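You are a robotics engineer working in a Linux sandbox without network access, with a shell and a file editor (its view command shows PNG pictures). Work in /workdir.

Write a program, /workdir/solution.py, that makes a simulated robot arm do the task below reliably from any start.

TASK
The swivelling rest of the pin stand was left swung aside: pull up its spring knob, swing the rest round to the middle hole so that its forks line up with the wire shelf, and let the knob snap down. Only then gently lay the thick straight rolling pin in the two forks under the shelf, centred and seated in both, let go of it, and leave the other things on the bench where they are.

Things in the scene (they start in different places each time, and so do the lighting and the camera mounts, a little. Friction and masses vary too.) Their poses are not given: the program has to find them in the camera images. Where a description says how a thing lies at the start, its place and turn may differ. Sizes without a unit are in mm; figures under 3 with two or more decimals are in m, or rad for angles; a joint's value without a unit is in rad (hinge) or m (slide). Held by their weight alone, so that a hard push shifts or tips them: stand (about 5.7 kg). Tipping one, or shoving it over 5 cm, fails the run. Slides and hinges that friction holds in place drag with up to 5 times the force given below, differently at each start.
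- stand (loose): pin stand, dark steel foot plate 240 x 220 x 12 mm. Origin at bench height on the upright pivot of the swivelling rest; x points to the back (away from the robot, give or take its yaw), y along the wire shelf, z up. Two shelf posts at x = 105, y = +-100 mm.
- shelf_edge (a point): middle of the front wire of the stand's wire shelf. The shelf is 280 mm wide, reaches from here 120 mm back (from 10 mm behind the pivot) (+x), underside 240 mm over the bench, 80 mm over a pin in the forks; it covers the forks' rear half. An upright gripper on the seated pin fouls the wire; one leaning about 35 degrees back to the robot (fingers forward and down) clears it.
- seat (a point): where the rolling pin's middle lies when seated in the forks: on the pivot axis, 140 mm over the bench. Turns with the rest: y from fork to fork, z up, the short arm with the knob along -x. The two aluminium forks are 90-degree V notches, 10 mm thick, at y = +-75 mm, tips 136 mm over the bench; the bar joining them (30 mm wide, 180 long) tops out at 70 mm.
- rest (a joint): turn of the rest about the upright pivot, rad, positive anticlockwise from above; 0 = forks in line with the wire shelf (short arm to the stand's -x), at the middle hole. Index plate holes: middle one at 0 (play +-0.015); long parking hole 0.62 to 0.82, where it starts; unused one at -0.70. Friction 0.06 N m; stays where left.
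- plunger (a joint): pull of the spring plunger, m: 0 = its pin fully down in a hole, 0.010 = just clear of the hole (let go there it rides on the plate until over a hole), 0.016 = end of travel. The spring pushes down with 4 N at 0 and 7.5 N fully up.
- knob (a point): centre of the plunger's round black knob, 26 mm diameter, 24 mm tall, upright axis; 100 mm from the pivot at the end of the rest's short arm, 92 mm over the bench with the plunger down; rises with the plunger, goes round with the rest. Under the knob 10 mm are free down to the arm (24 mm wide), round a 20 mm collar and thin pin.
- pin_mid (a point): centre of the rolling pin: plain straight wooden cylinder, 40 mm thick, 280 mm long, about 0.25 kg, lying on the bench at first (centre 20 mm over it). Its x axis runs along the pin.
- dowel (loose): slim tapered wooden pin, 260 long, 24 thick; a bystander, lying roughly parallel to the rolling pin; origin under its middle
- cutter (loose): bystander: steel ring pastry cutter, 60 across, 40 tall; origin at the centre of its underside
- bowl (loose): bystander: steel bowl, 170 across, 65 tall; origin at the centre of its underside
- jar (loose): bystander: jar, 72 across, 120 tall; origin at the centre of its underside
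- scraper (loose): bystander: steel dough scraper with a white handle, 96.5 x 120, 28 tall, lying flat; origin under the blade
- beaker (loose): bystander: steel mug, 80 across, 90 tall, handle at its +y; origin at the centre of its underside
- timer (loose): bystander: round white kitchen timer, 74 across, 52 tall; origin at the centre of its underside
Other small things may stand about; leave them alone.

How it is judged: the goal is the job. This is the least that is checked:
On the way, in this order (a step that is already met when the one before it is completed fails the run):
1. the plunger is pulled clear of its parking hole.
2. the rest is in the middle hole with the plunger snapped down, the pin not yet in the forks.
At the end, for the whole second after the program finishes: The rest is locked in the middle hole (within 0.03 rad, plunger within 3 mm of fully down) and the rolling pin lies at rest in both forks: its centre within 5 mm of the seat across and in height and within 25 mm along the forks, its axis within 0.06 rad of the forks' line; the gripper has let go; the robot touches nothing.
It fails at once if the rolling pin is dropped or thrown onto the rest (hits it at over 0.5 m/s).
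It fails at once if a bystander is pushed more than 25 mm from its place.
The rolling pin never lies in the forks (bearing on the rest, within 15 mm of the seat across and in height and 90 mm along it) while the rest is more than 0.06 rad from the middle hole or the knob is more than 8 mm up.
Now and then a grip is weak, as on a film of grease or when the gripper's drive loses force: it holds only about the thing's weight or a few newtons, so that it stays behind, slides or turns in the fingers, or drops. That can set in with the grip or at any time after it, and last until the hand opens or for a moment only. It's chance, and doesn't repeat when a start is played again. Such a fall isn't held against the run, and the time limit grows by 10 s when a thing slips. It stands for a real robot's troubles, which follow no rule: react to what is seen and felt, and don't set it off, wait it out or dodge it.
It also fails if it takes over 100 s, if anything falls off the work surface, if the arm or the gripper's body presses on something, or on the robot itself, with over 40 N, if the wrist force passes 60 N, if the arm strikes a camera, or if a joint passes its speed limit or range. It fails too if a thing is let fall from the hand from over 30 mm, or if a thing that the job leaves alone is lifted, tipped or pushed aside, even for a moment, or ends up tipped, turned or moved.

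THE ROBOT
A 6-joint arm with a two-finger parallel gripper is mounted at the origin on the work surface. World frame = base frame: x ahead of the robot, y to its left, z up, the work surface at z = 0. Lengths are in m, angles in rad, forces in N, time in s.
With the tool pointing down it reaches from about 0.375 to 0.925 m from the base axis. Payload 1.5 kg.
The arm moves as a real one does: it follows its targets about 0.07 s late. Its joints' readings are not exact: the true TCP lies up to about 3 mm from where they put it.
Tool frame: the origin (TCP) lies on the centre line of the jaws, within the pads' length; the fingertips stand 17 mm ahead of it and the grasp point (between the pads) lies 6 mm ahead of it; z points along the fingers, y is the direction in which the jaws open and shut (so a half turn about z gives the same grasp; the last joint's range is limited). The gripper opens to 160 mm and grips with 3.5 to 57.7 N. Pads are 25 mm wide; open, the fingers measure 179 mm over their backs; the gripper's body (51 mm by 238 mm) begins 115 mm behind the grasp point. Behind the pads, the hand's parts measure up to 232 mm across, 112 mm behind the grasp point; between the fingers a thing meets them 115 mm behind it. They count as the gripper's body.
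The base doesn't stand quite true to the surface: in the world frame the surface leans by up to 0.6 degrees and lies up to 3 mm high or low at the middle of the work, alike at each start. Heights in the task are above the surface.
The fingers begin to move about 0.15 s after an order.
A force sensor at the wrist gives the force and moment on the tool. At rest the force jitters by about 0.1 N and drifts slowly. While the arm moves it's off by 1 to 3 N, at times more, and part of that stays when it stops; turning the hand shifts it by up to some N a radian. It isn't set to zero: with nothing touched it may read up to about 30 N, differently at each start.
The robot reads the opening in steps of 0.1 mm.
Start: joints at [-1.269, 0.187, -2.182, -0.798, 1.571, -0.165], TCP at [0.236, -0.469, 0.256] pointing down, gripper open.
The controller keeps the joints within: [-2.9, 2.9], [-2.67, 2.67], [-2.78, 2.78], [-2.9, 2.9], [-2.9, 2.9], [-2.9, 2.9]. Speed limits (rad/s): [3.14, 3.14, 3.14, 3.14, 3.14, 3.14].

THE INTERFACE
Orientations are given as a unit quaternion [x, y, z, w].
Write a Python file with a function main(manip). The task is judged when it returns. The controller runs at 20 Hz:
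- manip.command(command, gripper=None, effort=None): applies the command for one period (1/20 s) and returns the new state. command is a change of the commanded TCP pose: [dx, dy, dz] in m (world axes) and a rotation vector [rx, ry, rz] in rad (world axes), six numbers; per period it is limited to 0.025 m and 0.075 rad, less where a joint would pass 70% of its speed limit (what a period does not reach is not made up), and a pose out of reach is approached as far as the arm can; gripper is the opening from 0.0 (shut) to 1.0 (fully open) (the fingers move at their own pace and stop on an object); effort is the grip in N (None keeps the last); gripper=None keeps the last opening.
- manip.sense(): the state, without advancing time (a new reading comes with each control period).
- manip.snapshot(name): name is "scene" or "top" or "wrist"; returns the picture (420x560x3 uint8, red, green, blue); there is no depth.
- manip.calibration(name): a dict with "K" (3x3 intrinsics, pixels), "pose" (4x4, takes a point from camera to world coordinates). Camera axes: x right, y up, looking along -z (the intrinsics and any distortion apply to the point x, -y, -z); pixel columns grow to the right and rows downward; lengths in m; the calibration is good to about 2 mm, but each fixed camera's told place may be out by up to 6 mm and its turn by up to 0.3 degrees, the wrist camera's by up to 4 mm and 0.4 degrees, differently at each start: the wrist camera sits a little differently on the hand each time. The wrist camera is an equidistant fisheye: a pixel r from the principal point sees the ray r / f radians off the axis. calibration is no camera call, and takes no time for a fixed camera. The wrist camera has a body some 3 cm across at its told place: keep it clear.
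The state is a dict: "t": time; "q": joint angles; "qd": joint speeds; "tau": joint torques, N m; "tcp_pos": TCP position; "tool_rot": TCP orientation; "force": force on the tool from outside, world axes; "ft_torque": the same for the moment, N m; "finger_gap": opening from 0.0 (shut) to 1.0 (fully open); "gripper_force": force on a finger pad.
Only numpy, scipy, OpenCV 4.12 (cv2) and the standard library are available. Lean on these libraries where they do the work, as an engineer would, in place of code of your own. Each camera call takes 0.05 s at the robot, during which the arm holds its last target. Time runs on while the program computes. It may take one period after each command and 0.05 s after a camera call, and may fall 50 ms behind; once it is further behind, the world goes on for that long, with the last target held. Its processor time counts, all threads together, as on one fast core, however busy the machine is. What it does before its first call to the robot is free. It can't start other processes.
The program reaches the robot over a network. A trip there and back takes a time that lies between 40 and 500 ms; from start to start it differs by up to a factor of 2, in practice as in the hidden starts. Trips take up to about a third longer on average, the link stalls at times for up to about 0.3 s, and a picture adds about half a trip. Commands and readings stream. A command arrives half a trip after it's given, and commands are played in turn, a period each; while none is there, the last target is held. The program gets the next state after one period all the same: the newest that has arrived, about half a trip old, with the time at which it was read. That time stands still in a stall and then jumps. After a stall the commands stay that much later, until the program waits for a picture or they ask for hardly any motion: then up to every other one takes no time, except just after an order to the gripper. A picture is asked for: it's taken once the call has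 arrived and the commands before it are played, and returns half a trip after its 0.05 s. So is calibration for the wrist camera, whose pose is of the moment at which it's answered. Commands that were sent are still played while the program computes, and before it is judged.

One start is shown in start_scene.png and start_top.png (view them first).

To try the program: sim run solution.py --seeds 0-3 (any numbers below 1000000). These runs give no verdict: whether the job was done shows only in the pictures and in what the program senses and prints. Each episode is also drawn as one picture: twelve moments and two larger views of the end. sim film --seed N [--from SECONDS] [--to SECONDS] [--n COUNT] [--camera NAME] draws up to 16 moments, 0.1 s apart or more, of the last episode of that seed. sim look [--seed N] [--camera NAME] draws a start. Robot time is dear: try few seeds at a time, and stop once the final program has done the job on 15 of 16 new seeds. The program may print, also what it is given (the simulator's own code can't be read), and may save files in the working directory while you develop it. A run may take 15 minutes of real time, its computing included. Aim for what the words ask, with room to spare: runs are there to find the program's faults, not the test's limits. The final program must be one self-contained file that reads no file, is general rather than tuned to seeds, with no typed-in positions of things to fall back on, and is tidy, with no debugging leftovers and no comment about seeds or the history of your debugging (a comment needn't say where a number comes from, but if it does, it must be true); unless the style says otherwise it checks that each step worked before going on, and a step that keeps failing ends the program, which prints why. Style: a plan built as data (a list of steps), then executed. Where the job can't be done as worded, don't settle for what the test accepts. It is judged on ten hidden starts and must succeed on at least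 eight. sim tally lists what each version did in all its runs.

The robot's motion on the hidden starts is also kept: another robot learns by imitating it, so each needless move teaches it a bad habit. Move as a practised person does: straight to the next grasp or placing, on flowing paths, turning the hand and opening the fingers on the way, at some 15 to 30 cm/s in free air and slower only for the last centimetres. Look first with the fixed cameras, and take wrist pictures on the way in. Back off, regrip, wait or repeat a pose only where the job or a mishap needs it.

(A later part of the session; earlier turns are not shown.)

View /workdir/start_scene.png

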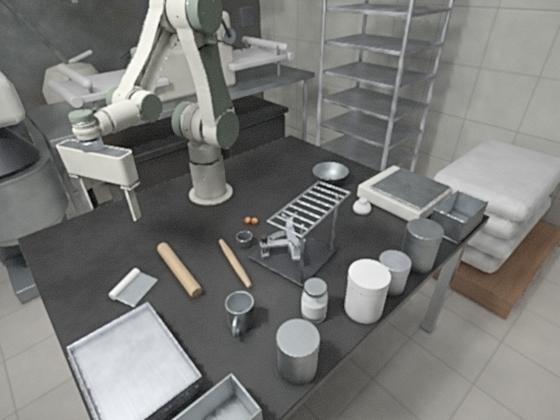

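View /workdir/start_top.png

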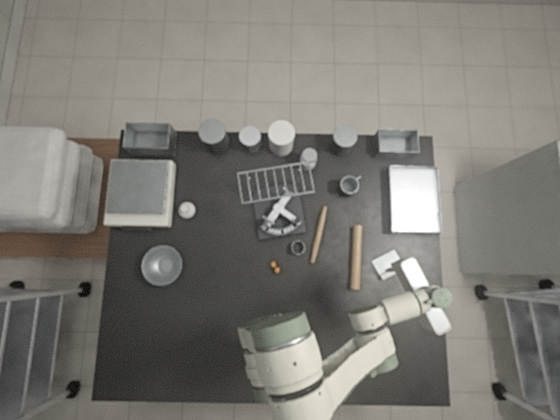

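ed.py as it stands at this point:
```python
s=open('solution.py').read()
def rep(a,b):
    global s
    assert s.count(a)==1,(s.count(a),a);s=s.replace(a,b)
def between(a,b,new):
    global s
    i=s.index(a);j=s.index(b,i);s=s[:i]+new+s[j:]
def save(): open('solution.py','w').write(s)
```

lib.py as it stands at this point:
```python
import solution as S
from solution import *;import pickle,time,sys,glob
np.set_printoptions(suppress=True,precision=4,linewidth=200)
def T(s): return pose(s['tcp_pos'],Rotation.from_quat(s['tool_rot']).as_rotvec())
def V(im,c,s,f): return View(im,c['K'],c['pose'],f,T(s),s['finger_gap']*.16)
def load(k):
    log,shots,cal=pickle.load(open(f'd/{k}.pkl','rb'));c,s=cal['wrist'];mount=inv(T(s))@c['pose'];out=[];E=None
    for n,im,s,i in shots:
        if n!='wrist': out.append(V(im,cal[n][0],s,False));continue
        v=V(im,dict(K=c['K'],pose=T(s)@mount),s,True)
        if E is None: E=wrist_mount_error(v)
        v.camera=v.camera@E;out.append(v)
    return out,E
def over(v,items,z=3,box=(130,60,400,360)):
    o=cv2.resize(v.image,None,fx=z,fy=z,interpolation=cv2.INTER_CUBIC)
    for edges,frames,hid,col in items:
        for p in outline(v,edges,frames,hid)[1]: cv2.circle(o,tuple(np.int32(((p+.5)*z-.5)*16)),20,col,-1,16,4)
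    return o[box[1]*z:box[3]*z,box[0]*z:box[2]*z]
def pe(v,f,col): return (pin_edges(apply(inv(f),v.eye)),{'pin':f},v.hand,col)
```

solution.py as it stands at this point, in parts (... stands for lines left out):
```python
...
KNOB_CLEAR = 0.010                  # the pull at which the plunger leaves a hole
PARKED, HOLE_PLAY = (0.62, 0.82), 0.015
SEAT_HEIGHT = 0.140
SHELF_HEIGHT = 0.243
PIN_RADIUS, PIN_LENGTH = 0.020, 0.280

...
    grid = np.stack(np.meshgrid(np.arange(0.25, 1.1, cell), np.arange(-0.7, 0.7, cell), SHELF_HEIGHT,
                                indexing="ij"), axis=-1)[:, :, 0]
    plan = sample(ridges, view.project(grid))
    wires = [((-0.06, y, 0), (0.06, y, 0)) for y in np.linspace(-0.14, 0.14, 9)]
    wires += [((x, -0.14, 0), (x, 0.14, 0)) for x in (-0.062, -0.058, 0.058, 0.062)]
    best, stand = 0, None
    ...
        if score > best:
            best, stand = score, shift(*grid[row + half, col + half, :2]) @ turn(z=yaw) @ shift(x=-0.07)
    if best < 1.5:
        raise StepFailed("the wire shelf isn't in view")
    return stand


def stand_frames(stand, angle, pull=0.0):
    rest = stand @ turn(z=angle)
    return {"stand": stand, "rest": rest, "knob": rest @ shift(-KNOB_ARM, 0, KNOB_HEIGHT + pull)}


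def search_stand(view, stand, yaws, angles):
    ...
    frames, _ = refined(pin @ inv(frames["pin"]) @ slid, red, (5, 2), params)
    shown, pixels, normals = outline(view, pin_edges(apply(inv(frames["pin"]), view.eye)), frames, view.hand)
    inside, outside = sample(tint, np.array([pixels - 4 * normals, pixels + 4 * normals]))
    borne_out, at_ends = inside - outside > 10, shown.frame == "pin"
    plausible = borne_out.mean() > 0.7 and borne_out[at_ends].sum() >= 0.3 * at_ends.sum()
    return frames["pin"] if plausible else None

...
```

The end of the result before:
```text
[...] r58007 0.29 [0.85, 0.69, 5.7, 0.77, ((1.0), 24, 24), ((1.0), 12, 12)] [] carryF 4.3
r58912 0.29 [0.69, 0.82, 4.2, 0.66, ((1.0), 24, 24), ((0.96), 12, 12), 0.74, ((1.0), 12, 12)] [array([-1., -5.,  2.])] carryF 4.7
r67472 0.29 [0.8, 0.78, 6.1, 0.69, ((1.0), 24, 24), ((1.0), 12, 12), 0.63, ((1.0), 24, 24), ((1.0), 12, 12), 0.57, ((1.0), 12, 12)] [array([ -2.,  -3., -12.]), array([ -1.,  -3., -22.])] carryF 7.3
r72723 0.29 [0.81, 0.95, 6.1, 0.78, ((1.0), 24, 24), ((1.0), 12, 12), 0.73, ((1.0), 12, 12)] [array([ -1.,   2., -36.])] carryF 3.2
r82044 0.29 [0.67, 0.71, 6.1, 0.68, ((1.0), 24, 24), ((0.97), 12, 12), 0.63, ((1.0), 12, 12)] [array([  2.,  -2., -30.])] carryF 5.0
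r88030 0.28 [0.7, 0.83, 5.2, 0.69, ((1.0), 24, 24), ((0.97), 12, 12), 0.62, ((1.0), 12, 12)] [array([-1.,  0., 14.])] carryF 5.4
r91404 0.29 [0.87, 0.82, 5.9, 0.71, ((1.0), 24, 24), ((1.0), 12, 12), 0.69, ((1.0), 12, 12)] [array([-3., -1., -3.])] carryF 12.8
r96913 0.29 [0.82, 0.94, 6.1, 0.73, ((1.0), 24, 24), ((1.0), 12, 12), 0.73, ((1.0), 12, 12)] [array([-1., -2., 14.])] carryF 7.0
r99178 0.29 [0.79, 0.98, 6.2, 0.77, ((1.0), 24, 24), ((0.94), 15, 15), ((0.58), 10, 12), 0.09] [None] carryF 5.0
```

```bash
cd /workdir; python3 - <<'E'
from ed import *
rep('''    borne_out, at_ends = inside - outside > 10, shown.frame == "pin"
''','''    borne_out, at_ends = inside - outside > 10, (shown.frame == "pin") & (pixels[:, 1] > 10)
''')
save()
E
mkdir -p tops; for s in $(seq 100 171); do f=$(sim look --seed $s --camera top | awk '{print $2}'); mv $f tops/$s.png; done; cat > off9.py <<'E'
from lib import *
p=pickle.load(open('d/p0.pkl','rb'));o=[]
for s in range(100,172):
    v=V(cv2.imread(f'tops/{s}.png')[...,::-1].copy(),p['top_c'],p['s'],0);st=find_stand(v);pin,l=find_pin(v)
    im=cv2.resize(v.image,None,fx=2,fy=2)
    P=v.project(apply(st,[(.01,-.14,.243),(.01,.14,.243),(.13,.14,.243),(.13,-.14,.243),(0,0,.07)]))
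    for q in P: cv2.circle(im,tuple(np.int32(q*2)),4,(255,0,0),-1)
    if l:
        for q in v.project(apply(pin,[(-.14,0,0),(.14,0,0)])): cv2.circle(im,tuple(np.int32(q*2)),4,(0,255,0),-1)
    im=cv2.resize(im[220:640,300:880],(290,210),interpolation=cv2.INTER_AREA);cv2.putText(im,f'{s} {l:.2f}',(3,205),0,.5,(255,255,0));o.append(im)
for h in(0,1): cv2.imwrite('ab'[h]+'.png',np.vstack([np.hstack(o[i:i+6]) for i in range(h*36,h*36+36,6)])[...,::-1])
E
python3 off9.py
```

View /workdir/a.png

View /workdir/b.png

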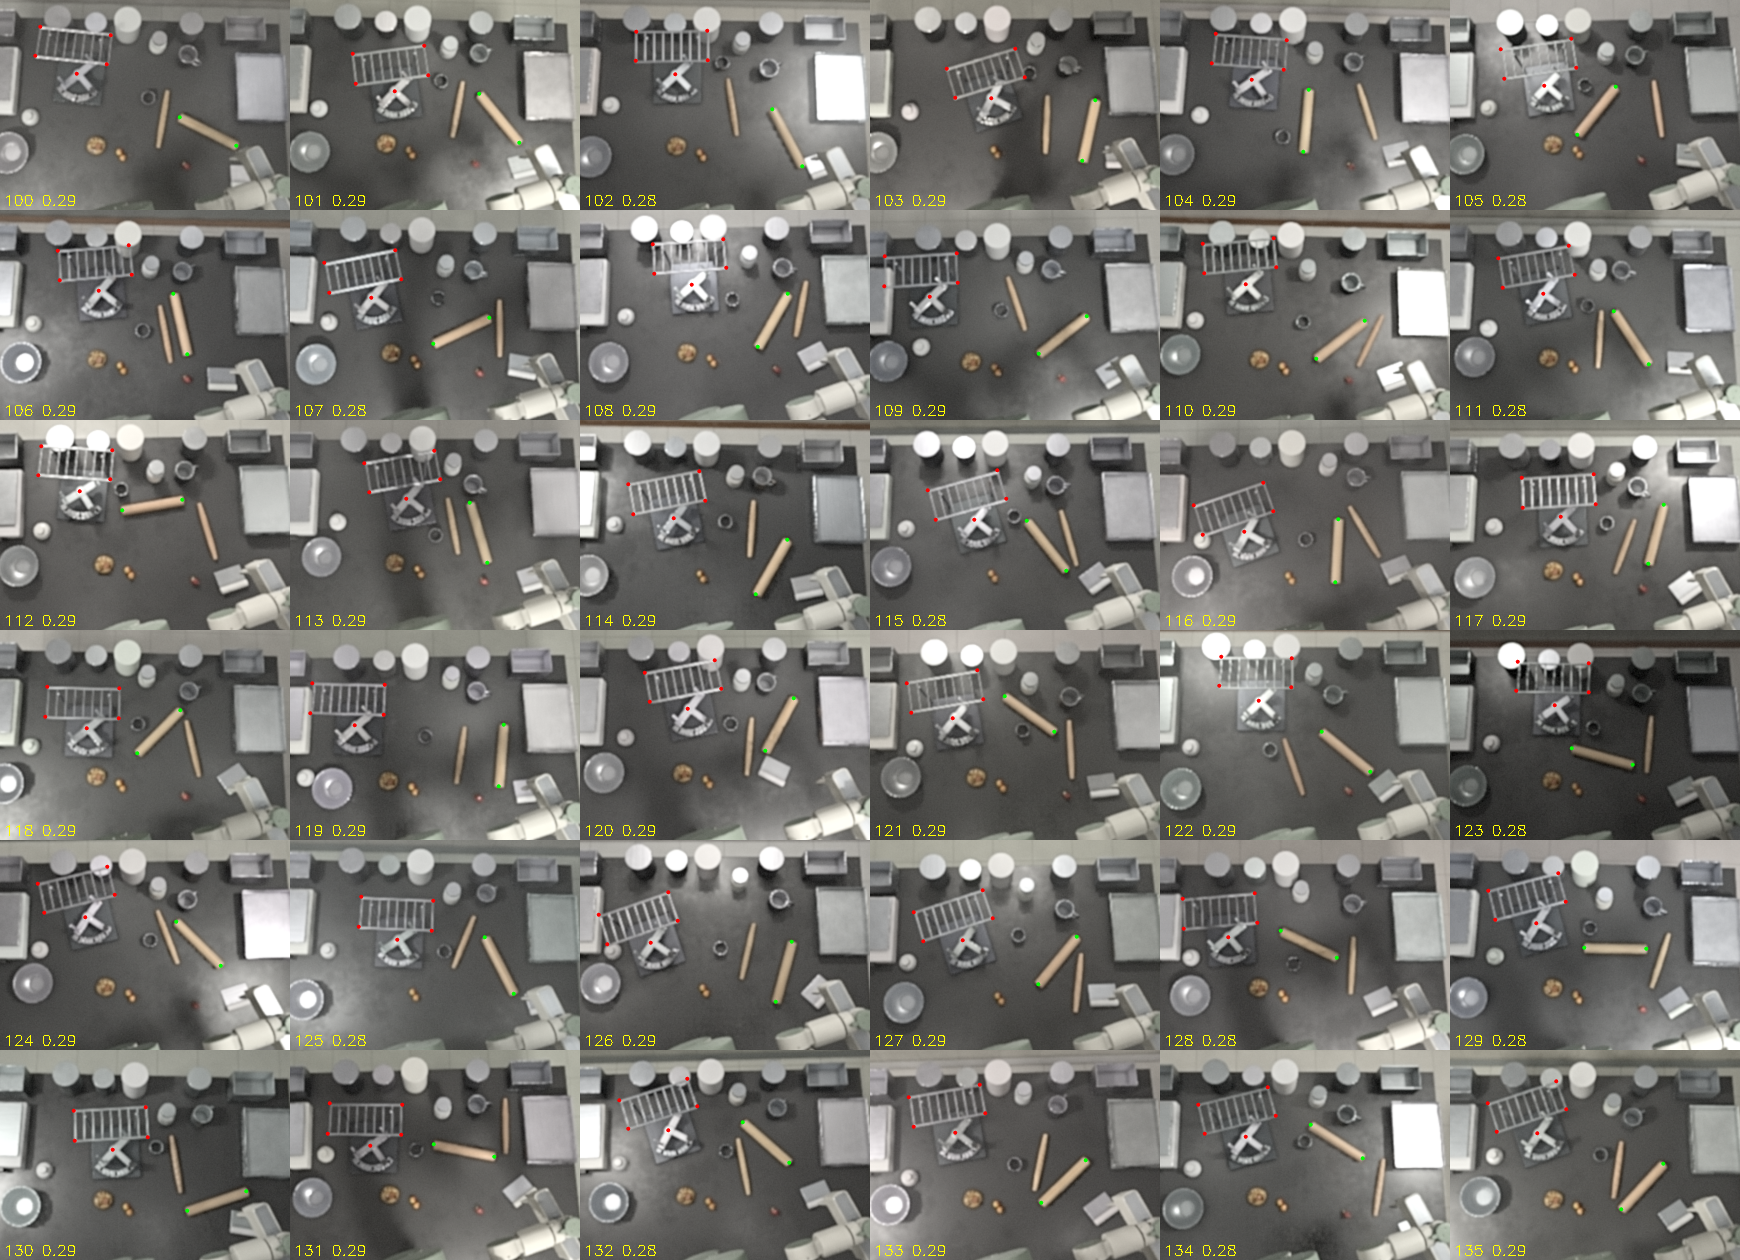

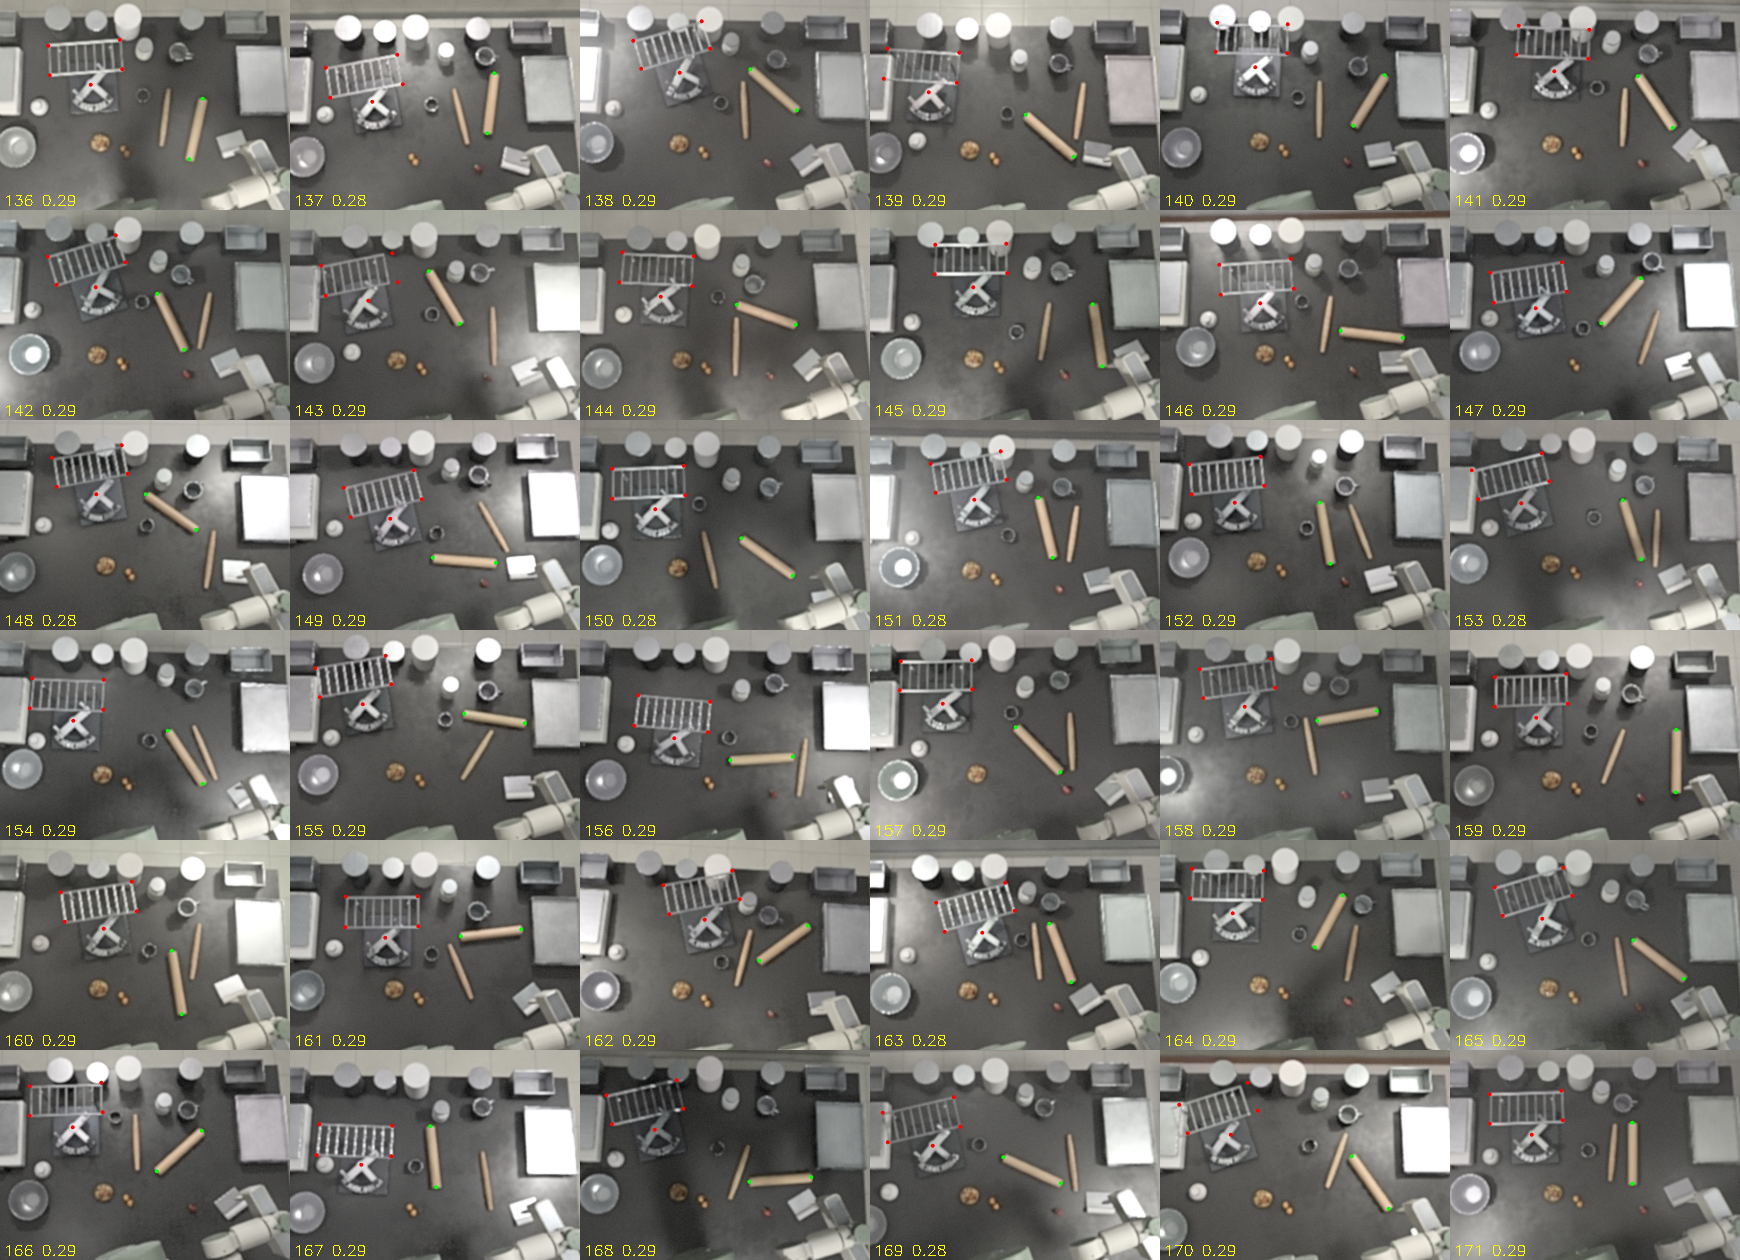

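```bash
cd /workdir; python3 - <<'E'
from ed import *
rep('''        raise StepFailed("the wire shelf isn't in view")
    return stand
''','''        raise StepFailed("the wire shelf isn't in view")
    # The match can be out by a wire; the bright index plate and the parked rest settle which one.
    bright = np.vstack([[polar(KNOB_ARM, angle, 0.03) for angle in np.linspace(-0.6, 0.55, 16)],
                        apply(turn(z=np.mean(PARKED)), np.linspace((0, -0.05, 0.07), (0, 0.06, 0.07), 12)),
                        np.linspace((0, 0, 0.07), polar(0.07, np.mean(PARKED), 0.07), 8)])
    return max((stand @ shift(y=k * WIRE_PITCH) for k in range(-2, 3)),
               key=lambda place: sample(view.grey, view.project(apply(place, bright))[None]).mean())
''')
rep("for y in np.linspace(-0.14, 0.14, 9)]","for y in WIRE_PITCH * np.arange(-4, 5)]")
rep("SHELF_HEIGHT = 0.243","SHELF_HEIGHT, WIRE_PITCH = 0.243, 0.035")
save()
E
python3 - <<'E'
from lib import *
p=pickle.load(open('d/p0.pkl','rb'));o=[];R=[]
bright=np.vstack([[polar(.1,a,.03) for a in np.linspace(-.6,.55,16)],apply(turn(z=.72),np.linspace((0,-.05,.07),(0,.06,.07),12)),np.linspace((0,0,.07),polar(.07,.72,.07),8)])
for s in range(100,172):
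    v=V(cv2.imread(f'tops/{s}.png')[...,::-1].copy(),p['top_c'],p['s'],0);st=find_stand(v)
    b=[sample(v.grey,v.project(apply(st@shift(y=k*.035),bright))[None]).mean() for k in(-2,-1,0,1,2)];R.append(round(float(b[2]/max(b[:2]+b[3:])),2))
    c=v.project(apply(st,(0,0,.07)));im=cv2.resize(cv2.getRectSubPix(v.image,(70,70),tuple(map(float,c))),None,fx=2,fy=2);cv2.circle(im,(70,70),2,(255,0,0),-1);o.append(im)
print(sorted(R)[:10]);cv2.imwrite('a.png',np.vstack([np.hstack(o[i:i+12]) for i in range(0,72,12)])[...,::-1])
E
cat solution.py
```

View /workdir/a.png

```text
[1.35, 1.37, 1.37, 1.38, 1.39, 1.41, 1.41, 1.42, 1.42, 1.42]
"""Lock the pin stand's swivelling rest in its middle hole, then lay the rolling pin in its forks.

The top camera gives rough places; the wrist camera refines them by fitting edge models.
The job is the list PLAN at the end of the file. Units are m, rad, N and s; edge models are in mm.
"""
from collections import Counter, namedtuple
from contextlib import suppress
from itertools import product

import cv2
import numpy as np
from scipy.ndimage import uniform_filter1d
from scipy.optimize import least_squares
from scipy.spatial.transform import Rotation, Slerp

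PERIOD = 0.05
FULL_GAP = 0.160
GRASP_POINT = 0.006                 # ahead of the TCP
SHOULDER_HEIGHT, SHOULDER_OFFSET = 0.3396, 0.0863
UPPER_ARM, FOREARM, WRIST_LINK, HAND_LINK = 0.4205, 0.3339, 0.2065, 0.2582

KNOB_ARM, KNOB_HEIGHT, KNOB_WIDTH = 0.100, 0.092, 0.026
KNOB_CLEAR = 0.010                  # the pull at which the plunger leaves a hole
PARKED, HOLE_PLAY = (0.62, 0.82), 0.015
SEAT_HEIGHT = 0.140
SHELF_HEIGHT, WIRE_PITCH = 0.243, 0.035
PIN_RADIUS, PIN_LENGTH = 0.020, 0.280

KNOB_GAP, KNOB_GRIP, KNOB_PULL = 0.050, 25.0, 0.0135
KNOB_LEAN = 0.18                    # keeps the wrist camera back from the shelf
KNOB_TWIST = -0.40                  # hand against rest: the hand's body clears the shelf all the way round
ALIGNED = 0.010                     # well within the middle hole's play
SWING_LAG = 0.004                   # by which friction holds the rest back behind the hand
PIN_GAP, PIN_GRIP = 0.058, 30.0
LOOK_BACK = 0.135                   # from the pin, where the wrist camera sees all of it
SEAT_LEAN = 0.60
SEAT_SLOPE = 0.47                   # from upright: the pin's way in, between the fingers' line and the forks' mouth
SEAT_BACK = 0.052                   # where that way begins
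CARRY_HEIGHT = 0.185                # the pin passes over the forks and under the shelf

FAST, NEAR, SLOW, CREEP = 0.28, 0.12, 0.05, 0.004
TURN_SPEED, JOINT_SPEED, ACCELERATION = 1.1, 1.8, 0.7
BUMP_FORCE = 22.0
MAX_FAILURES = 4


class StepFailed(Exception):
    """A step did not have its effect."""


# ---------------------------------------------------------------- geometry

def pose(position=(0, 0, 0), rotvec=(0, 0, 0)):
    result = np.eye(4)
    result[:3, :3] = cv2.Rodrigues(np.array(rotvec, float))[0]
    result[:3, 3] = position
    return result


def shift(x=0.0, y=0.0, z=0.0):
    return pose((x, y, z))


def turn(x=0.0, y=0.0, z=0.0):
    return pose(rotvec=(x, y, z))


def apply(frame, points):
    return np.asarray(points) @ frame[:3, :3].T + frame[:3, 3]


def unit(vectors):
    return vectors / np.maximum(np.linalg.norm(vectors, axis=-1, keepdims=True), 1e-12)


def heading(frame):
    return np.arctan2(frame[1, 0], frame[0, 0])


inv = np.linalg.inv
HAND_DOWN = turn(x=np.pi) @ shift(z=-GRASP_POINT)       # TCP of an upright hand grasping the origin


# ---------------------------------------------------------------- motion

# A waypoint, the speed towards it, and how far before and after it the corner is rounded.
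Via = namedtuple("Via", "pose speed blend", defaults=(0.0,))


def arm_fold(position, pointing):
    """The elbow's and the first wrist joint's angles for TCP positions and directions of the fingers."""
    x, y, z = (position - HAND_LINK * pointing).T
    radius = np.sqrt(np.maximum(x ** 2 + y ** 2 - SHOULDER_OFFSET ** 2, 0))
    bearing = np.arctan2(y, x) - np.arctan2(SHOULDER_OFFSET, radius)
    lean = np.arctan2(pointing.T[0] * np.cos(bearing) + pointing.T[1] * np.sin(bearing), -pointing.T[2])
    out, up = radius - WRIST_LINK * np.cos(lean), z - SHOULDER_HEIGHT - WRIST_LINK * np.sin(lean)
    elbow = -np.arccos(np.clip((out ** 2 + up ** 2 - UPPER_ARM ** 2 - FOREARM ** 2) / (2 * UPPER_ARM * FOREARM), -1, 1))
    shoulder = np.arctan2(out, up) + np.arctan2(FOREARM * np.sin(elbow), UPPER_ARM + FOREARM * np.cos(elbow))
    return elbow, np.pi / 2 - lean - shoulder + elbow


def trajectory(start, vias):
    """Poses, one per period, along a path with rounded corners that starts and ends at rest."""
    poses = np.array([start] + [via.pose for via in vias])
    corners = poses[:, :3, 3]
    lengths = np.maximum(np.linalg.norm(np.diff(corners, axis=0), axis=1), 1e-6)
    count = len(vias)
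    along = np.linspace(0, count, 200 * count + 1)
    leg = np.minimum(along.astype(int), count - 1)
    points = corners[leg] + (along - leg)[:, None] * (corners[leg + 1] - corners[leg])
    for k in range(1, count):
        before, after = (min(vias[k - 1].blend / lengths[j], 0.5) for j in (k - 1, k))
        inside = (along > k - before) & (along < k + after)
        u = np.interp(along[inside], [k - before, k, k + after], [0, 0.5, 1])[:, None]
        points[inside] = (corners[k] + (1 - u) ** 2 * before * (corners[k - 1] - corners[k])
                          + u ** 2 * after * (corners[k + 1] - corners[k]))
    slerp = Slerp(np.arange(count + 1), Rotation.from_matrix(poses[:, :3, :3]))
    rotations = slerp(along)
    moved = np.linalg.norm(np.diff(points, axis=0), axis=1)
    turned = (rotations[1:] * rotations[:-1].inv()).magnitude()
    step = np.hypot(moved, 0.1 * turned) + 1e-9
    speeds = np.array([via.speed for via in vias])[leg[:-1]]
    folded = np.abs(np.diff(arm_fold(points, rotations.apply((0, 0, 1))))).max(0)
    limit = step / np.maximum(np.max([moved / speeds, turned / TURN_SPEED, folded / JOINT_SPEED], axis=0), 1e-9)
    squared = np.r_[0, np.minimum(limit[1:], limit[:-1]) ** 2, 0]
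    gain = 2 * ACCELERATION * np.r_[0, np.cumsum(step)]
    squared = np.minimum(np.minimum.accumulate(squared - gain) + gain,
                         np.minimum.accumulate((squared + gain)[::-1])[::-1] - gain)
    speed = np.sqrt(np.maximum(squared, 0))
    times = np.r_[0, np.cumsum(2 * step / (speed[1:] + speed[:-1]))]
    ticks = np.arange(0, times[-1] + 2 * PERIOD, PERIOD)
    positions = np.column_stack([np.interp(ticks, times, column) for column in points.T])
    quats = slerp(np.interp(ticks, times, along)).as_quat()
    quats[1:] *= np.cumprod(np.sign((quats[1:] * quats[:-1]).sum(1)))[:, None]
    smooth = uniform_filter1d(np.hstack([positions, quats]), 3, axis=0, mode="nearest")
    return [pose(row[:3], Rotation.from_quat(row[3:]).as_rotvec()) for row in smooth]


class Arm:
    """Streams poses to the robot and keeps track of the commanded one."""

    def __init__(self, manip):
        self.manip = manip
        self.state = manip.sense()
        self.target = self.pose
        self.opening = self.effort = None
        self.known_forces = [self.force]

    @property
    def pose(self):
        return pose(self.state["tcp_pos"], Rotation.from_quat(self.state["tool_rot"]).as_rotvec())

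    @property
    def gap(self):
        return self.state["finger_gap"] * FULL_GAP

    @property
    def force(self):
        return np.array(self.state["force"])

    def fingers(self, gap, effort=None):
        """Order the fingers, starting with the next period."""
        self.opening, self.effort = gap / FULL_GAP, effort

    def send(self, target):
        rotvec = Rotation.from_matrix(target[:3, :3] @ self.target[:3, :3].T).as_rotvec()
        command = np.r_[target[:3, 3] - self.target[:3, 3], rotvec]
        self.state = self.manip.command(command, self.opening, self.effort)
        self.target = target

    def wait(self, timeout, until=lambda: False):
        """Hold still until a condition is met; tell whether it was."""
        for _ in range(round(timeout / PERIOD)):
            if until():
                return True
            self.send(self.target)
        return until()

    def move(self, *vias, stop=lambda: False, bump=BUMP_FORCE, closing=None):
        """Follow the vias; brake and return False when stop() says so. Fails on an unexpected force.

        closing is a grip, ordered so that the fingers start to move as the hand arrives.
        """
        poses = trajectory(self.target, vias)
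        self.known_forces = [self.known_forces[-1], self.force]       # coming off a load is no bump
        for k, target in enumerate(poses):
            bumped = np.linalg.norm(self.force - self.known_forces, axis=1).min() > bump
            if bumped or stop():
                self.brake(poses[k:])
                if bumped:
                    raise StepFailed("the hand met something")
                return False
            if closing and len(poses) - k <= 3:
                self.fingers(0, closing)
            self.send(target)
        return True

    def brake(self, ahead):
        """Come to rest at the next of the poses ahead, in two shrinking steps."""
        part = inv(self.target) @ ahead[0]
        self.send(self.target @ pose(0.67 * part[:3, 3], 0.67 * cv2.Rodrigues(part[:3, :3])[0].ravel()))
        self.send(ahead[0])

    def settle(self):
        """Wait until the readings have caught up with the commands."""
        return self.wait(0.8, lambda: np.linalg.norm(self.state["tcp_pos"] - self.target[:3, 3]) < 0.001
                         and np.abs(self.state["qd"]).max() < 0.02)

    def await_grip(self, width):
        """Wait for the closing fingers to bear on something; tell whether it has the given width."""
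        self.wait(1.5, lambda: self.gap < width - 0.005
                  or (self.gap < width + 0.003 and self.state["gripper_force"] > 0.6 * self.effort))
        return abs(self.gap - width) < 0.004

    def snapshot(self, name):
        """A picture taken at rest; further moves start from the pose read with it."""
        image = self.manip.snapshot(name)
        self.state = self.manip.sense()
        sent, self.target = self.target, self.pose
        if np.abs(self.target - sent)[:3, 3].max() > 0.025 or np.abs(self.target - sent).max() > 0.15:
            raise StepFailed("the arm isn't where it was sent")
        return image


# ---------------------------------------------------------------- cameras and edge fitting

class View:
    """A picture with its camera, and the hand's frames at that moment."""

    def __init__(self, image, intrinsics, camera, fisheye, tool, gap):
        self.image, self.camera, self.fisheye = image, camera, fisheye
        self.focal, self.centre = intrinsics[0, 0], intrinsics[:2, 2]
        self.hand = {"tool": tool, "left": tool @ shift(y=-gap / 2), "right": tool @ shift(y=gap / 2)}
        self.grey = cv2.GaussianBlur(cv2.cvtColor(image, cv2.COLOR_RGB2GRAY).astype(np.float32), (0, 0), 0.6)

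    @property
    def eye(self):
        return self.camera[:3, 3]

    def project(self, points):
        local = (points - self.eye) @ self.camera[:3, :3] * (1, -1, -1)
        off_axis = np.hypot(local[..., 0], local[..., 1]) + 1e-12
        scale = np.arctan2(off_axis, local[..., 2]) / off_axis if self.fisheye else 1 / local[..., 2]
        return local[..., :2] * scale[..., None] * self.focal + self.centre

    def on_plane(self, pixels, height):
        flat = (pixels - self.centre) / self.focal
        radius = np.linalg.norm(flat, axis=-1, keepdims=True) + 1e-12
        depth = radius / np.tan(radius) if self.fisheye else np.ones_like(radius)
        rays = np.concatenate([flat, depth], axis=-1) * (1, -1, -1) @ self.camera[:3, :3].T
        return self.eye + rays * (height - self.eye[2]) / np.minimum(rays[..., 2:], -1e-6)

    def sees(self, points, frames):
        """Which points lie in the picture, not hidden by the solids of the given frames."""
        pixels = self.project(points)
        seen = ((pixels > 3) & (pixels < np.array(self.grey.shape[::-1]) - 4)).all(1)
        for name, low, high in SOLIDS:
            if name in frames:
                to_local = inv(frames[name])
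                start = apply(to_local, points) * 1000
                ray = apply(to_local, self.eye) * 1000 - start + 1e-9
                first, second = (low - start) / ray, (high - start) / ray
                enter, leave = np.minimum(first, second).max(1), np.maximum(first, second).min(1)
                seen &= ~((enter < leave) & (enter > 0.02) & (enter < 1))
        return seen


# Boxes that hide edges: frame, low corner, high corner.
SOLIDS = [
    ("tool", (-30, -130, -200), (27, 130, -120)),
    ("left", (-26, -45, -125), (26, 0, -105)), ("right", (-26, 0, -125), (26, 45, -105)),
    ("left", (-15, -13, -110), (15, 2, 19)), ("right", (-15, -2, -110), (15, 13, 19)),
    ("stand", (4, -145, 238), (16, 145, 250)),
    ("rest", (-16, -91, 60), (16, 91, 69)), ("rest", (-117, -13, 58), (0, 13, 69)),
    ("rest", (-14, 69, 70), (14, 81, 112)), ("rest", (-14, -81, 70), (14, -69, 112)),
    ("knob", (-12, -12, -12), (12, 12, 11)),
    ("pin", (-142, -21, -21), (142, 21, 21)),
]

# A point on the rim of a face. outward is the normal of the surface beyond the rim; contrast is +1 where
# the face is brighter than what lies outside, -1 where darker, 0 where either. Unless always is set,
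# the point is used only while the surface beyond the rim is turned away from the camera.
Edge = namedtuple("Edge", "frame point tangent face outward contrast always")
UP = (0, 0, 1)


def line(frame, start, end, count, face, outward, contrast=1, always=False):
    return [Edge(frame, point, np.subtract(end, start), face, outward, contrast, always)
            for point in np.linspace(start, end, count)]


def arc(frame, radius, height, start, end, count, side, contrast=1, always=False):
    """A level arc about the frame's origin; angles count from its -x axis, as the rest's do."""
    return [Edge(frame, polar(radius, angle, height), polar(1, angle + np.pi / 2), UP, polar(side, angle),
                 contrast, always) for angle in np.linspace(start, end, count)]


def polar(radius, angle, height=0.0):
    return np.array([-radius * np.cos(angle), -radius * np.sin(angle), height])


def packed(edges):
    return Edge(*(np.array(column) for column in zip(*edges)))


def pad_edges():
    edges = []
    for frame, s in (("left", -1), ("right", 1)):
        inner = (0, -s, 0)
        edges += line(frame, (11.3, 2.5 * s, -46), (11.3, 2.5 * s, 11), 14, (1, 0, 0), (0, s, 0), -1, True)
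        edges += line(frame, (-9, 2.5 * s, -50.8), (9, 2.5 * s, -50.8), 9, (0, 0, -1), (0, s, 0), -1, True)
        edges += line(frame, (-11.3, 0, -46), (-11.3, 0, 11), 12, inner, (-1, 0, 0), -1, True)
        edges += line(frame, (-9, 0, 15), (9, 0, 15), 7, inner, UP, -1, True)
    return edges


def stand_edges():
    edges = arc("rest", 22, 70, np.pi - 0.6, np.pi + 0.6, 7, 1)
    edges += arc("stand", 87, 30, -0.93, 0.93, 30, -1, always=True)
    edges += arc("stand", 113.6, 30, -0.93, 0.93, 36, 1)
    for s in (1, -1):
        edges += line("rest", (-11, 90 * s, 70), (11, 90 * s, 70), 5, UP, (0, s, 0))
        edges += line("rest", (-26, 12 * s, 70), (-84, 12 * s, 70), 14, UP, (0, s, 0))
        edges += line("stand", polar(91, 0.98 * s, 30), polar(110, 0.98 * s, 30), 4, UP,
                      polar(s, 0.98 * s + np.pi / 2))
        for side in (0.055 * s, -0.7 + 0.055 * s, 0.717 + 0.153 * s):
< truncated lines 328-762 >
...) @ HAND_DOWN

    def swung(self, angle):
        """The hand carried round the pivot to an angle of the rest, so that the knob doesn't twist in it."""
        return self.stand @ turn(z=angle - self.angle) @ inv(self.stand) @ self.arm.target

    def measure_stand(self, view, angle, yaw_spread=0.001):
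        self.stand, self.angle, self.pull = fit_stand(view, self.stand, angle, (0.005, yaw_spread, 0.05), view.hand)

    def judge_lock(self):
        """With the knob let go: within the hole's play it must be down; a little off, it must look so."""
        self.rest_locked = abs(self.angle) < HOLE_PLAY or (abs(self.angle) < 0.025 and self.pull < 0.6 * KNOB_CLEAR)

    def reach_knob(self):
        start, above = self.arm.target, shift(z=0.06) @ self.knob_grasp()
        self.arm.fingers(KNOB_GAP)
        self.arm.move(Via(self.past_shelf(above, start, 0.22), FAST, 0.2), Via(above, FAST))

    def see_knob(self, yaws=(0.0,), angles=np.linspace(*PARKED, 7)):
        view = self.wrist_view()
        with suppress(StepFailed):
            self.wrist_mount = self.wrist_mount @ wrist_mount_error(view, (4,))
        view.camera = self.arm.pose @ self.wrist_mount
        self.stand, angle = search_stand(view, self.stand, yaws, angles)
        self.measure_stand(view, angle, 0.03)
        self.judge_lock()

    def grip_knob(self):
        grasp = self.knob_grasp(0.0 if self.angle > PARKED[0] - 0.03 else KNOB_CLEAR)
        self.unloaded = self.arm.force
        self.arm.move(Via(shift(z=0.03) @ grasp, NEAR, 0.02), Via(grasp, 0.08), closing=KNOB_GRIP)
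        if not self.arm.await_grip(KNOB_WIDTH):
            raise StepFailed("the knob isn't between the fingers")

    def pull_knob(self):
        self.arm.move(Via(self.knob_grasp(KNOB_PULL), SLOW))
        self.measure_stand(self.wrist_view(), self.angle)
        if self.unloaded[2] - self.arm.force[2] < 5.5:
            raise StepFailed("the knob stayed behind")

    def swing_rest(self):
        """Slowly while the plunger could drop back into the parking hole, watching for the spring's pull to go."""
        loaded, edge = self.arm.force[2], self.swung(PARKED[0] - 0.05)[:3, 3]
        onward = self.swung(0)[:3, 3] - edge

        def dropped_back():
            return self.arm.force[2] > loaded + 4.5 and (self.arm.pose[:3, 3] - edge) @ onward < 0

        angles = np.linspace(self.angle, -np.sign(self.angle) * SWING_LAG, 15)[1:]
        vias = (Via(self.swung(angle), 0.04 if angle > PARKED[0] - 0.1 else 0.08) for angle in angles)
        if not self.arm.move(*vias, stop=dropped_back, bump=18):
            raise StepFailed("the knob slipped from the fingers")

    def align_rest(self):
        for _ in range(4):
            self.measure_stand(self.wrist_view(), 0.0)
            if abs(self.angle) < ALIGNED or (abs(self.angle) < 0.02 and self.pull < 0.003):
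                return
            self.arm.move(Via(self.swung(-np.sign(self.angle) * SWING_LAG), SLOW))
        raise StepFailed("the rest doesn't line up with the middle hole")

    def snap_knob(self):
        self.arm.fingers(KNOB_GAP)
        self.arm.wait(0.3)
        self.measure_stand(self.wrist_view(), 0.0)
        self.open_fingers(KNOB_GAP)
        self.judge_lock()
        if not self.rest_locked:
            raise StepFailed("the knob didn't snap down")

    def leave_knob(self):
        """After a mishap: let go and look again, allowing for any turn of the rest and some of the stand."""
        self.open_fingers(KNOB_GAP)
        rise = self.knob_grasp()[2, 3] + 0.06 - self.arm.target[2, 3]
        self.arm.move(Via(shift(z=rise) @ self.arm.target, NEAR))
        self.see_knob(np.linspace(-0.15, 0.15, 5), np.arange(-0.12, PARKED[1] + 0.03, 0.04))

    # -- the pin

    def pin_grasp(self, back=0.0):
        return approach(self.pin, self.grasp, back)

    def seat(self):
        """The seated pin's frame, rolled as the leaning hand holds it."""
        return self.stand @ shift(z=SEAT_HEIGHT) @ turn(y=-SEAT_LEAN) @ turn(z=self.pin_side * np.pi / 2)

    def seat_grasp(self, back=0.0):
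        """The hand that holds the pin at the seat, or some way back along its way in."""
        return shift(*(self.stand @ turn(y=-SEAT_SLOPE))[:3, 2] * back) @ self.seat() @ self.hold

    def pin_lost(self):
        return self.arm.gap < 2 * PIN_RADIUS - 0.004

    def pin_on_bench(self):
        return self.pin[2, 3] < 1.4 * PIN_RADIUS

    def at_stand(self, frame):
        return bool((np.abs(apply(inv(self.stand), frame[:3, 3])[:2]) < (0.25, 0.15)).all())

    def travel(self, first, last, stop=lambda: False):
        """Move by way of one pose to another, round the shelf if just one of the two is at the stand."""
        vias = [Via(first, FAST, 0.07), Via(last, FAST)]
        if self.at_stand(first) != self.at_stand(last):
            near, far = (first, last) if self.at_stand(first) else (last, first)
            vias.insert(1, Via(self.past_shelf(near, far, CARRY_HEIGHT), FAST, 0.1))
        return self.arm.move(*vias, stop=stop)

    def raised(self, height):
        """The hand drawn back along its fingers until it is at least so high."""
        tool = self.arm.target
        return tool @ shift(z=min(tool[2, 3] - height, 0) / -tool[2, 2])

    def stood_off(self):
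        """The hand where it can set off from: over the forks, back from the shelf, leaning half as much."""
        tool = self.arm.target
        if not self.at_stand(tool):
            return self.raised(LOOK_BACK)
        x, y, z = apply(inv(self.stand), tool[:3, 3])
        result = turn(*(0.5 * np.cross(tool[:3, 2], (0, 0, -1)))) @ tool
        result[:3, 3] = apply(self.stand, (min(x, -0.06), y, max(z, CARRY_HEIGHT)))
        return result

    def plan_grasp(self, pin):
        self.pin, self.grasp = choose_grasp(pin_frame(pin[:3, 3], pin[:3, 0]), self.stand)

    def reach_pin(self):
        """Of the two ways round to take the pin, use the nearer, unless it winds the last joint up too far."""
        pin = facing(self.pin, self.arm.target[:3, 0])
        if unit(pin[:2, 0]) @ unit(pin[:2, 3]) < np.cos(2.3):
            pin = pin @ turn(z=np.pi)
        self.plan_grasp(pin)
        self.arm.fingers(PIN_GAP)
        self.travel(self.stood_off(), self.pin_grasp(LOOK_BACK))

    def see_pin(self):
        view = self.wrist_view()
        if self.pin_on_bench():
            pin = find_pin_below(view, 0.4)
        else:
            pin = fit_pin(view, self.pin, [0.01, 0.01, 0.06, 0.06], (24, 12, 6))
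        if pin is None or np.linalg.norm(pin[:3, 3] - self.pin[:3, 3]) > 0.08:
            raise StepFailed("the pin isn't under the hand")
        self.plan_grasp(facing(pin, self.pin[:3, 0]))

    def grip_pin(self):
        self.arm.move(Via(self.pin_grasp(0.055), FAST, 0.03), Via(self.pin_grasp(), NEAR), bump=12, closing=PIN_GRIP)
        if not self.arm.await_grip(2 * PIN_RADIUS):
            raise StepFailed("the pin isn't between the fingers")
        self.hold = self.grasp
        if self.pin_on_bench():
            self.bench_grasp = self.pin_grasp()

    def carry_pin(self):
        self.pin_side = 1 if self.pin[:3, 0] @ self.stand[:3, 1] > 0 else -1
        drawn = way_out(self.pin, self.stand)
        if drawn.any():
            self.arm.move(Via(shift(z=0.015) @ self.arm.target, SLOW, 0.01),
                          Via(shift(z=0.025) @ shift(*drawn) @ self.arm.target, SLOW), bump=10)
        lifted = shift(z=max(0.17 - self.arm.target[2, 3], 0.025)) @ self.arm.target
        if not self.travel(lifted, self.seat_grasp(SEAT_BACK), self.pin_lost):
            raise StepFailed("the pin slipped from the fingers")

    def see_forks(self):
        """Measure how the pin sits in the fingers, and where the forks are for the hand as it is now turned."""
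        view = self.wrist_view()
        expected = self.arm.pose @ inv(self.hold)
        fits = (fit_pin(view, expected @ turn(y=pitch), [0.001, 0.005, 0.03, 0.002]) for pitch in (0, 0.25, -0.25))
        pin = None if self.pin_lost() else next((fit for fit in fits if fit is not None), None)
        if pin is None:
            raise StepFailed("the pin has slipped in the fingers")
        self.stand = fit_stand(view, self.stand, self.angle, (0.0005, 0.001, 0.001), {**view.hand, "pin": pin})[0]
        slip = inv(expected) @ pin
        if abs(slip[0, 3]) > 0.01 or abs(slip[2, 3]) > 0.007 or abs(slip[2, 0]) > 0.11:
            self.hold = inv(pin) @ self.arm.pose
            if not hand_is_clear(self.seat_grasp(), self.stand):
                raise StepFailed("the pin has turned too far in the fingers")

    def seat_pin(self):
        """Lower the pin until the forks bear its weight, or press on it a little short of the seat."""
        carrying, seated = self.arm.force[2], self.seat_grasp()[2, 3]
        doubt = 0.0025 if self.hold is self.grasp else 0.007

        def borne():
            support, height = self.arm.force[2] - carrying, self.arm.pose[2, 3] - seated
            return (support > 1.8 and height < 0.002) or (support > 6 and height < 0.012)

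        self.arm.move(Via(self.seat_grasp(0.022), NEAR), Via(self.seat_grasp(doubt + 0.003), SLOW),
                      Via(self.seat_grasp(doubt), 0.015), Via(self.seat_grasp(-0.009), CREEP),
                      stop=lambda: borne() or self.pin_lost(), bump=30)
        if self.pin_lost():
            raise StepFailed("the pin slipped from the fingers")
        if not self.arm.wait(0.6, borne):
            raise StepFailed("the pin didn't meet the forks")

    def release_pin(self):
        self.open_fingers(PIN_GAP)
        self.arm.move(Via(self.arm.target @ shift(z=-0.055), 0.18))

    def check_pin(self):
        """The camera judges distance poorly, but a pin at rest on the seat's line of sight can only be in the V."""
        seat = self.seat()
        pin = fit_pin(self.wrist_view(), seat, [0.005, 0.003, 0.02, 0.03])
        self.pin_seated = pin is not None and bool(
            (np.abs(inv(seat) @ pin)[[0, 1, 2, 1, 2], [3, 3, 3, 0, 0]] < (0.018, 0.007, 0.018, 0.05, 0.1)).all())
        if not self.pin_seated:
            raise StepFailed("the pin doesn't lie centred in the forks")

    def abandon_grasp(self):
        """After a miss: open the fingers and go back up to look again."""
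        self.open_fingers(PIN_GAP)
        self.arm.move(Via(self.pin_grasp(LOOK_BACK), NEAR))

    def recover_pin(self):
        """After a mishap with the pin: put it back if it is still held, then find where it has come to rest."""
        self.arm.settle()
        if abs(self.arm.gap - 2 * PIN_RADIUS) < 0.004 and self.bench_grasp is not None:
            self.arm.move(Via(self.raised(CARRY_HEIGHT), NEAR))
            self.travel(self.stood_off(), shift(z=0.15) @ self.bench_grasp, self.pin_lost)
            self.arm.fingers(0, 8.0)
            self.arm.move(Via(shift(z=0.002) @ self.bench_grasp, 0.08), stop=self.pin_lost)
        self.open_fingers(PIN_GAP)
        at_stand = self.at_stand(self.arm.target)
        self.arm.move(Via(self.raised(CARRY_HEIGHT if at_stand else LOOK_BACK), 0.18))
        if at_stand and self.pin_side:
            with suppress(StepFailed):
                return self.check_pin()
        self.pin = self.resting_pin()

    def resting_pin(self):
        earlier = None
        for _ in range(8):
            pin = self.sight_pin()
            if pin is not None and earlier is not None and np.linalg.norm(pin[:3, 3] - earlier[:3, 3]) < 0.008:
                return pin
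            earlier = pin
        raise StepFailed("the pin can't be found lying still")

    def sight_pin(self):
        """The pin's pose: from the wrist if it lies on the bench below, else from the fixed cameras.

        If they don't show it well enough, the hand moves out of their way for the next try.
        """
        pin = find_pin_below(self.wrist_view(), 0.9)
        if pin is not None:
            return pin
        sightings = [(view, *find_pin(view)) for view in map(self.fixed_view, ("top", "scene"))]
        sightings = [sighting for sighting in sightings if sighting[2] > 0.8 * PIN_LENGTH]
        if len(sightings) == 2:
            pin = triangulate_pin(sightings)
            return pin if pin[2, 3] > 2 * PIN_RADIUS or abs(pin[2, 0]) > 0.1 else sightings[0][1]
        if sightings and not self.at_stand(sightings[0][1]):
            return sightings[0][1]
        if apply(inv(self.stand), self.arm.target[:3, 3])[1] > -0.35:
            self.travel(self.stood_off(), self.stand @ shift(-0.06, -0.4, 0.24) @ HAND_DOWN)
            return None
        return sightings[0][1] if sightings else None


# A step is skipped once done(job) holds. If it fails, recover(job) runs and the plan resumes at the
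# step named by resume, or at the same one.
Step = namedtuple("Step", "name act recover resume done", defaults=(None, None, lambda job: False))
KNOB_STEP = dict(recover=Job.leave_knob, resume="grip the knob", done=lambda job: job.rest_locked)
PIN_STEP = dict(recover=Job.recover_pin, resume="reach for the pin", done=lambda job: job.pin_seated)

PLAN = [
    Step("find the stand and the pin", Job.survey),
    Step("calibrate the wrist camera", Job.calibrate_wrist),
    Step("reach for the knob", Job.reach_knob),
    Step("look at the knob", Job.see_knob, **KNOB_STEP),
    Step("grip the knob", Job.grip_knob, **KNOB_STEP),
    Step("pull the knob up", Job.pull_knob, **KNOB_STEP),
    Step("swing the rest round", Job.swing_rest, **KNOB_STEP),
    Step("line up with the middle hole", Job.align_rest, **KNOB_STEP),
    Step("let the knob snap down", Job.snap_knob, **KNOB_STEP),
    Step("reach for the pin", Job.reach_pin, **PIN_STEP),
    Step("look at the pin", Job.see_pin, **PIN_STEP),
    Step("grip the pin", Job.grip_pin, Job.abandon_grasp, "look at the pin", PIN_STEP["done"]),
    Step("carry the pin to the stand", Job.carry_pin, **PIN_STEP),
    Step("look at the forks", Job.see_forks, **PIN_STEP),
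    Step("lay the pin in the forks", Job.seat_pin, **PIN_STEP),
    Step("let go of the pin", Job.release_pin, **PIN_STEP),
    Step("check the pin", Job.check_pin, **PIN_STEP),
]


def main(manip):
    job, failures = Job(manip), Counter()
    names = [step.name for step in PLAN]
    index, recovering = 0, False
    while index < len(PLAN):
        step = PLAN[index]
        try:
            if recovering:
                if step.recover:
                    step.recover(job)
                index, recovering = names.index(step.resume or step.name), False
                continue
            if not step.done(job):
                step.act(job)
            index += 1
        except StepFailed as reason:
            failures[step.name] += 1
            print(f"{job.arm.state['t']:.1f} s, {step.name}: {reason}")
            if failures[step.name] >= MAX_FAILURES:
                print(f"Giving up: '{step.name}' keeps failing.")
                return
            recovering = True
    print("Done: the rest is locked and the pin lies in its forks.")
```

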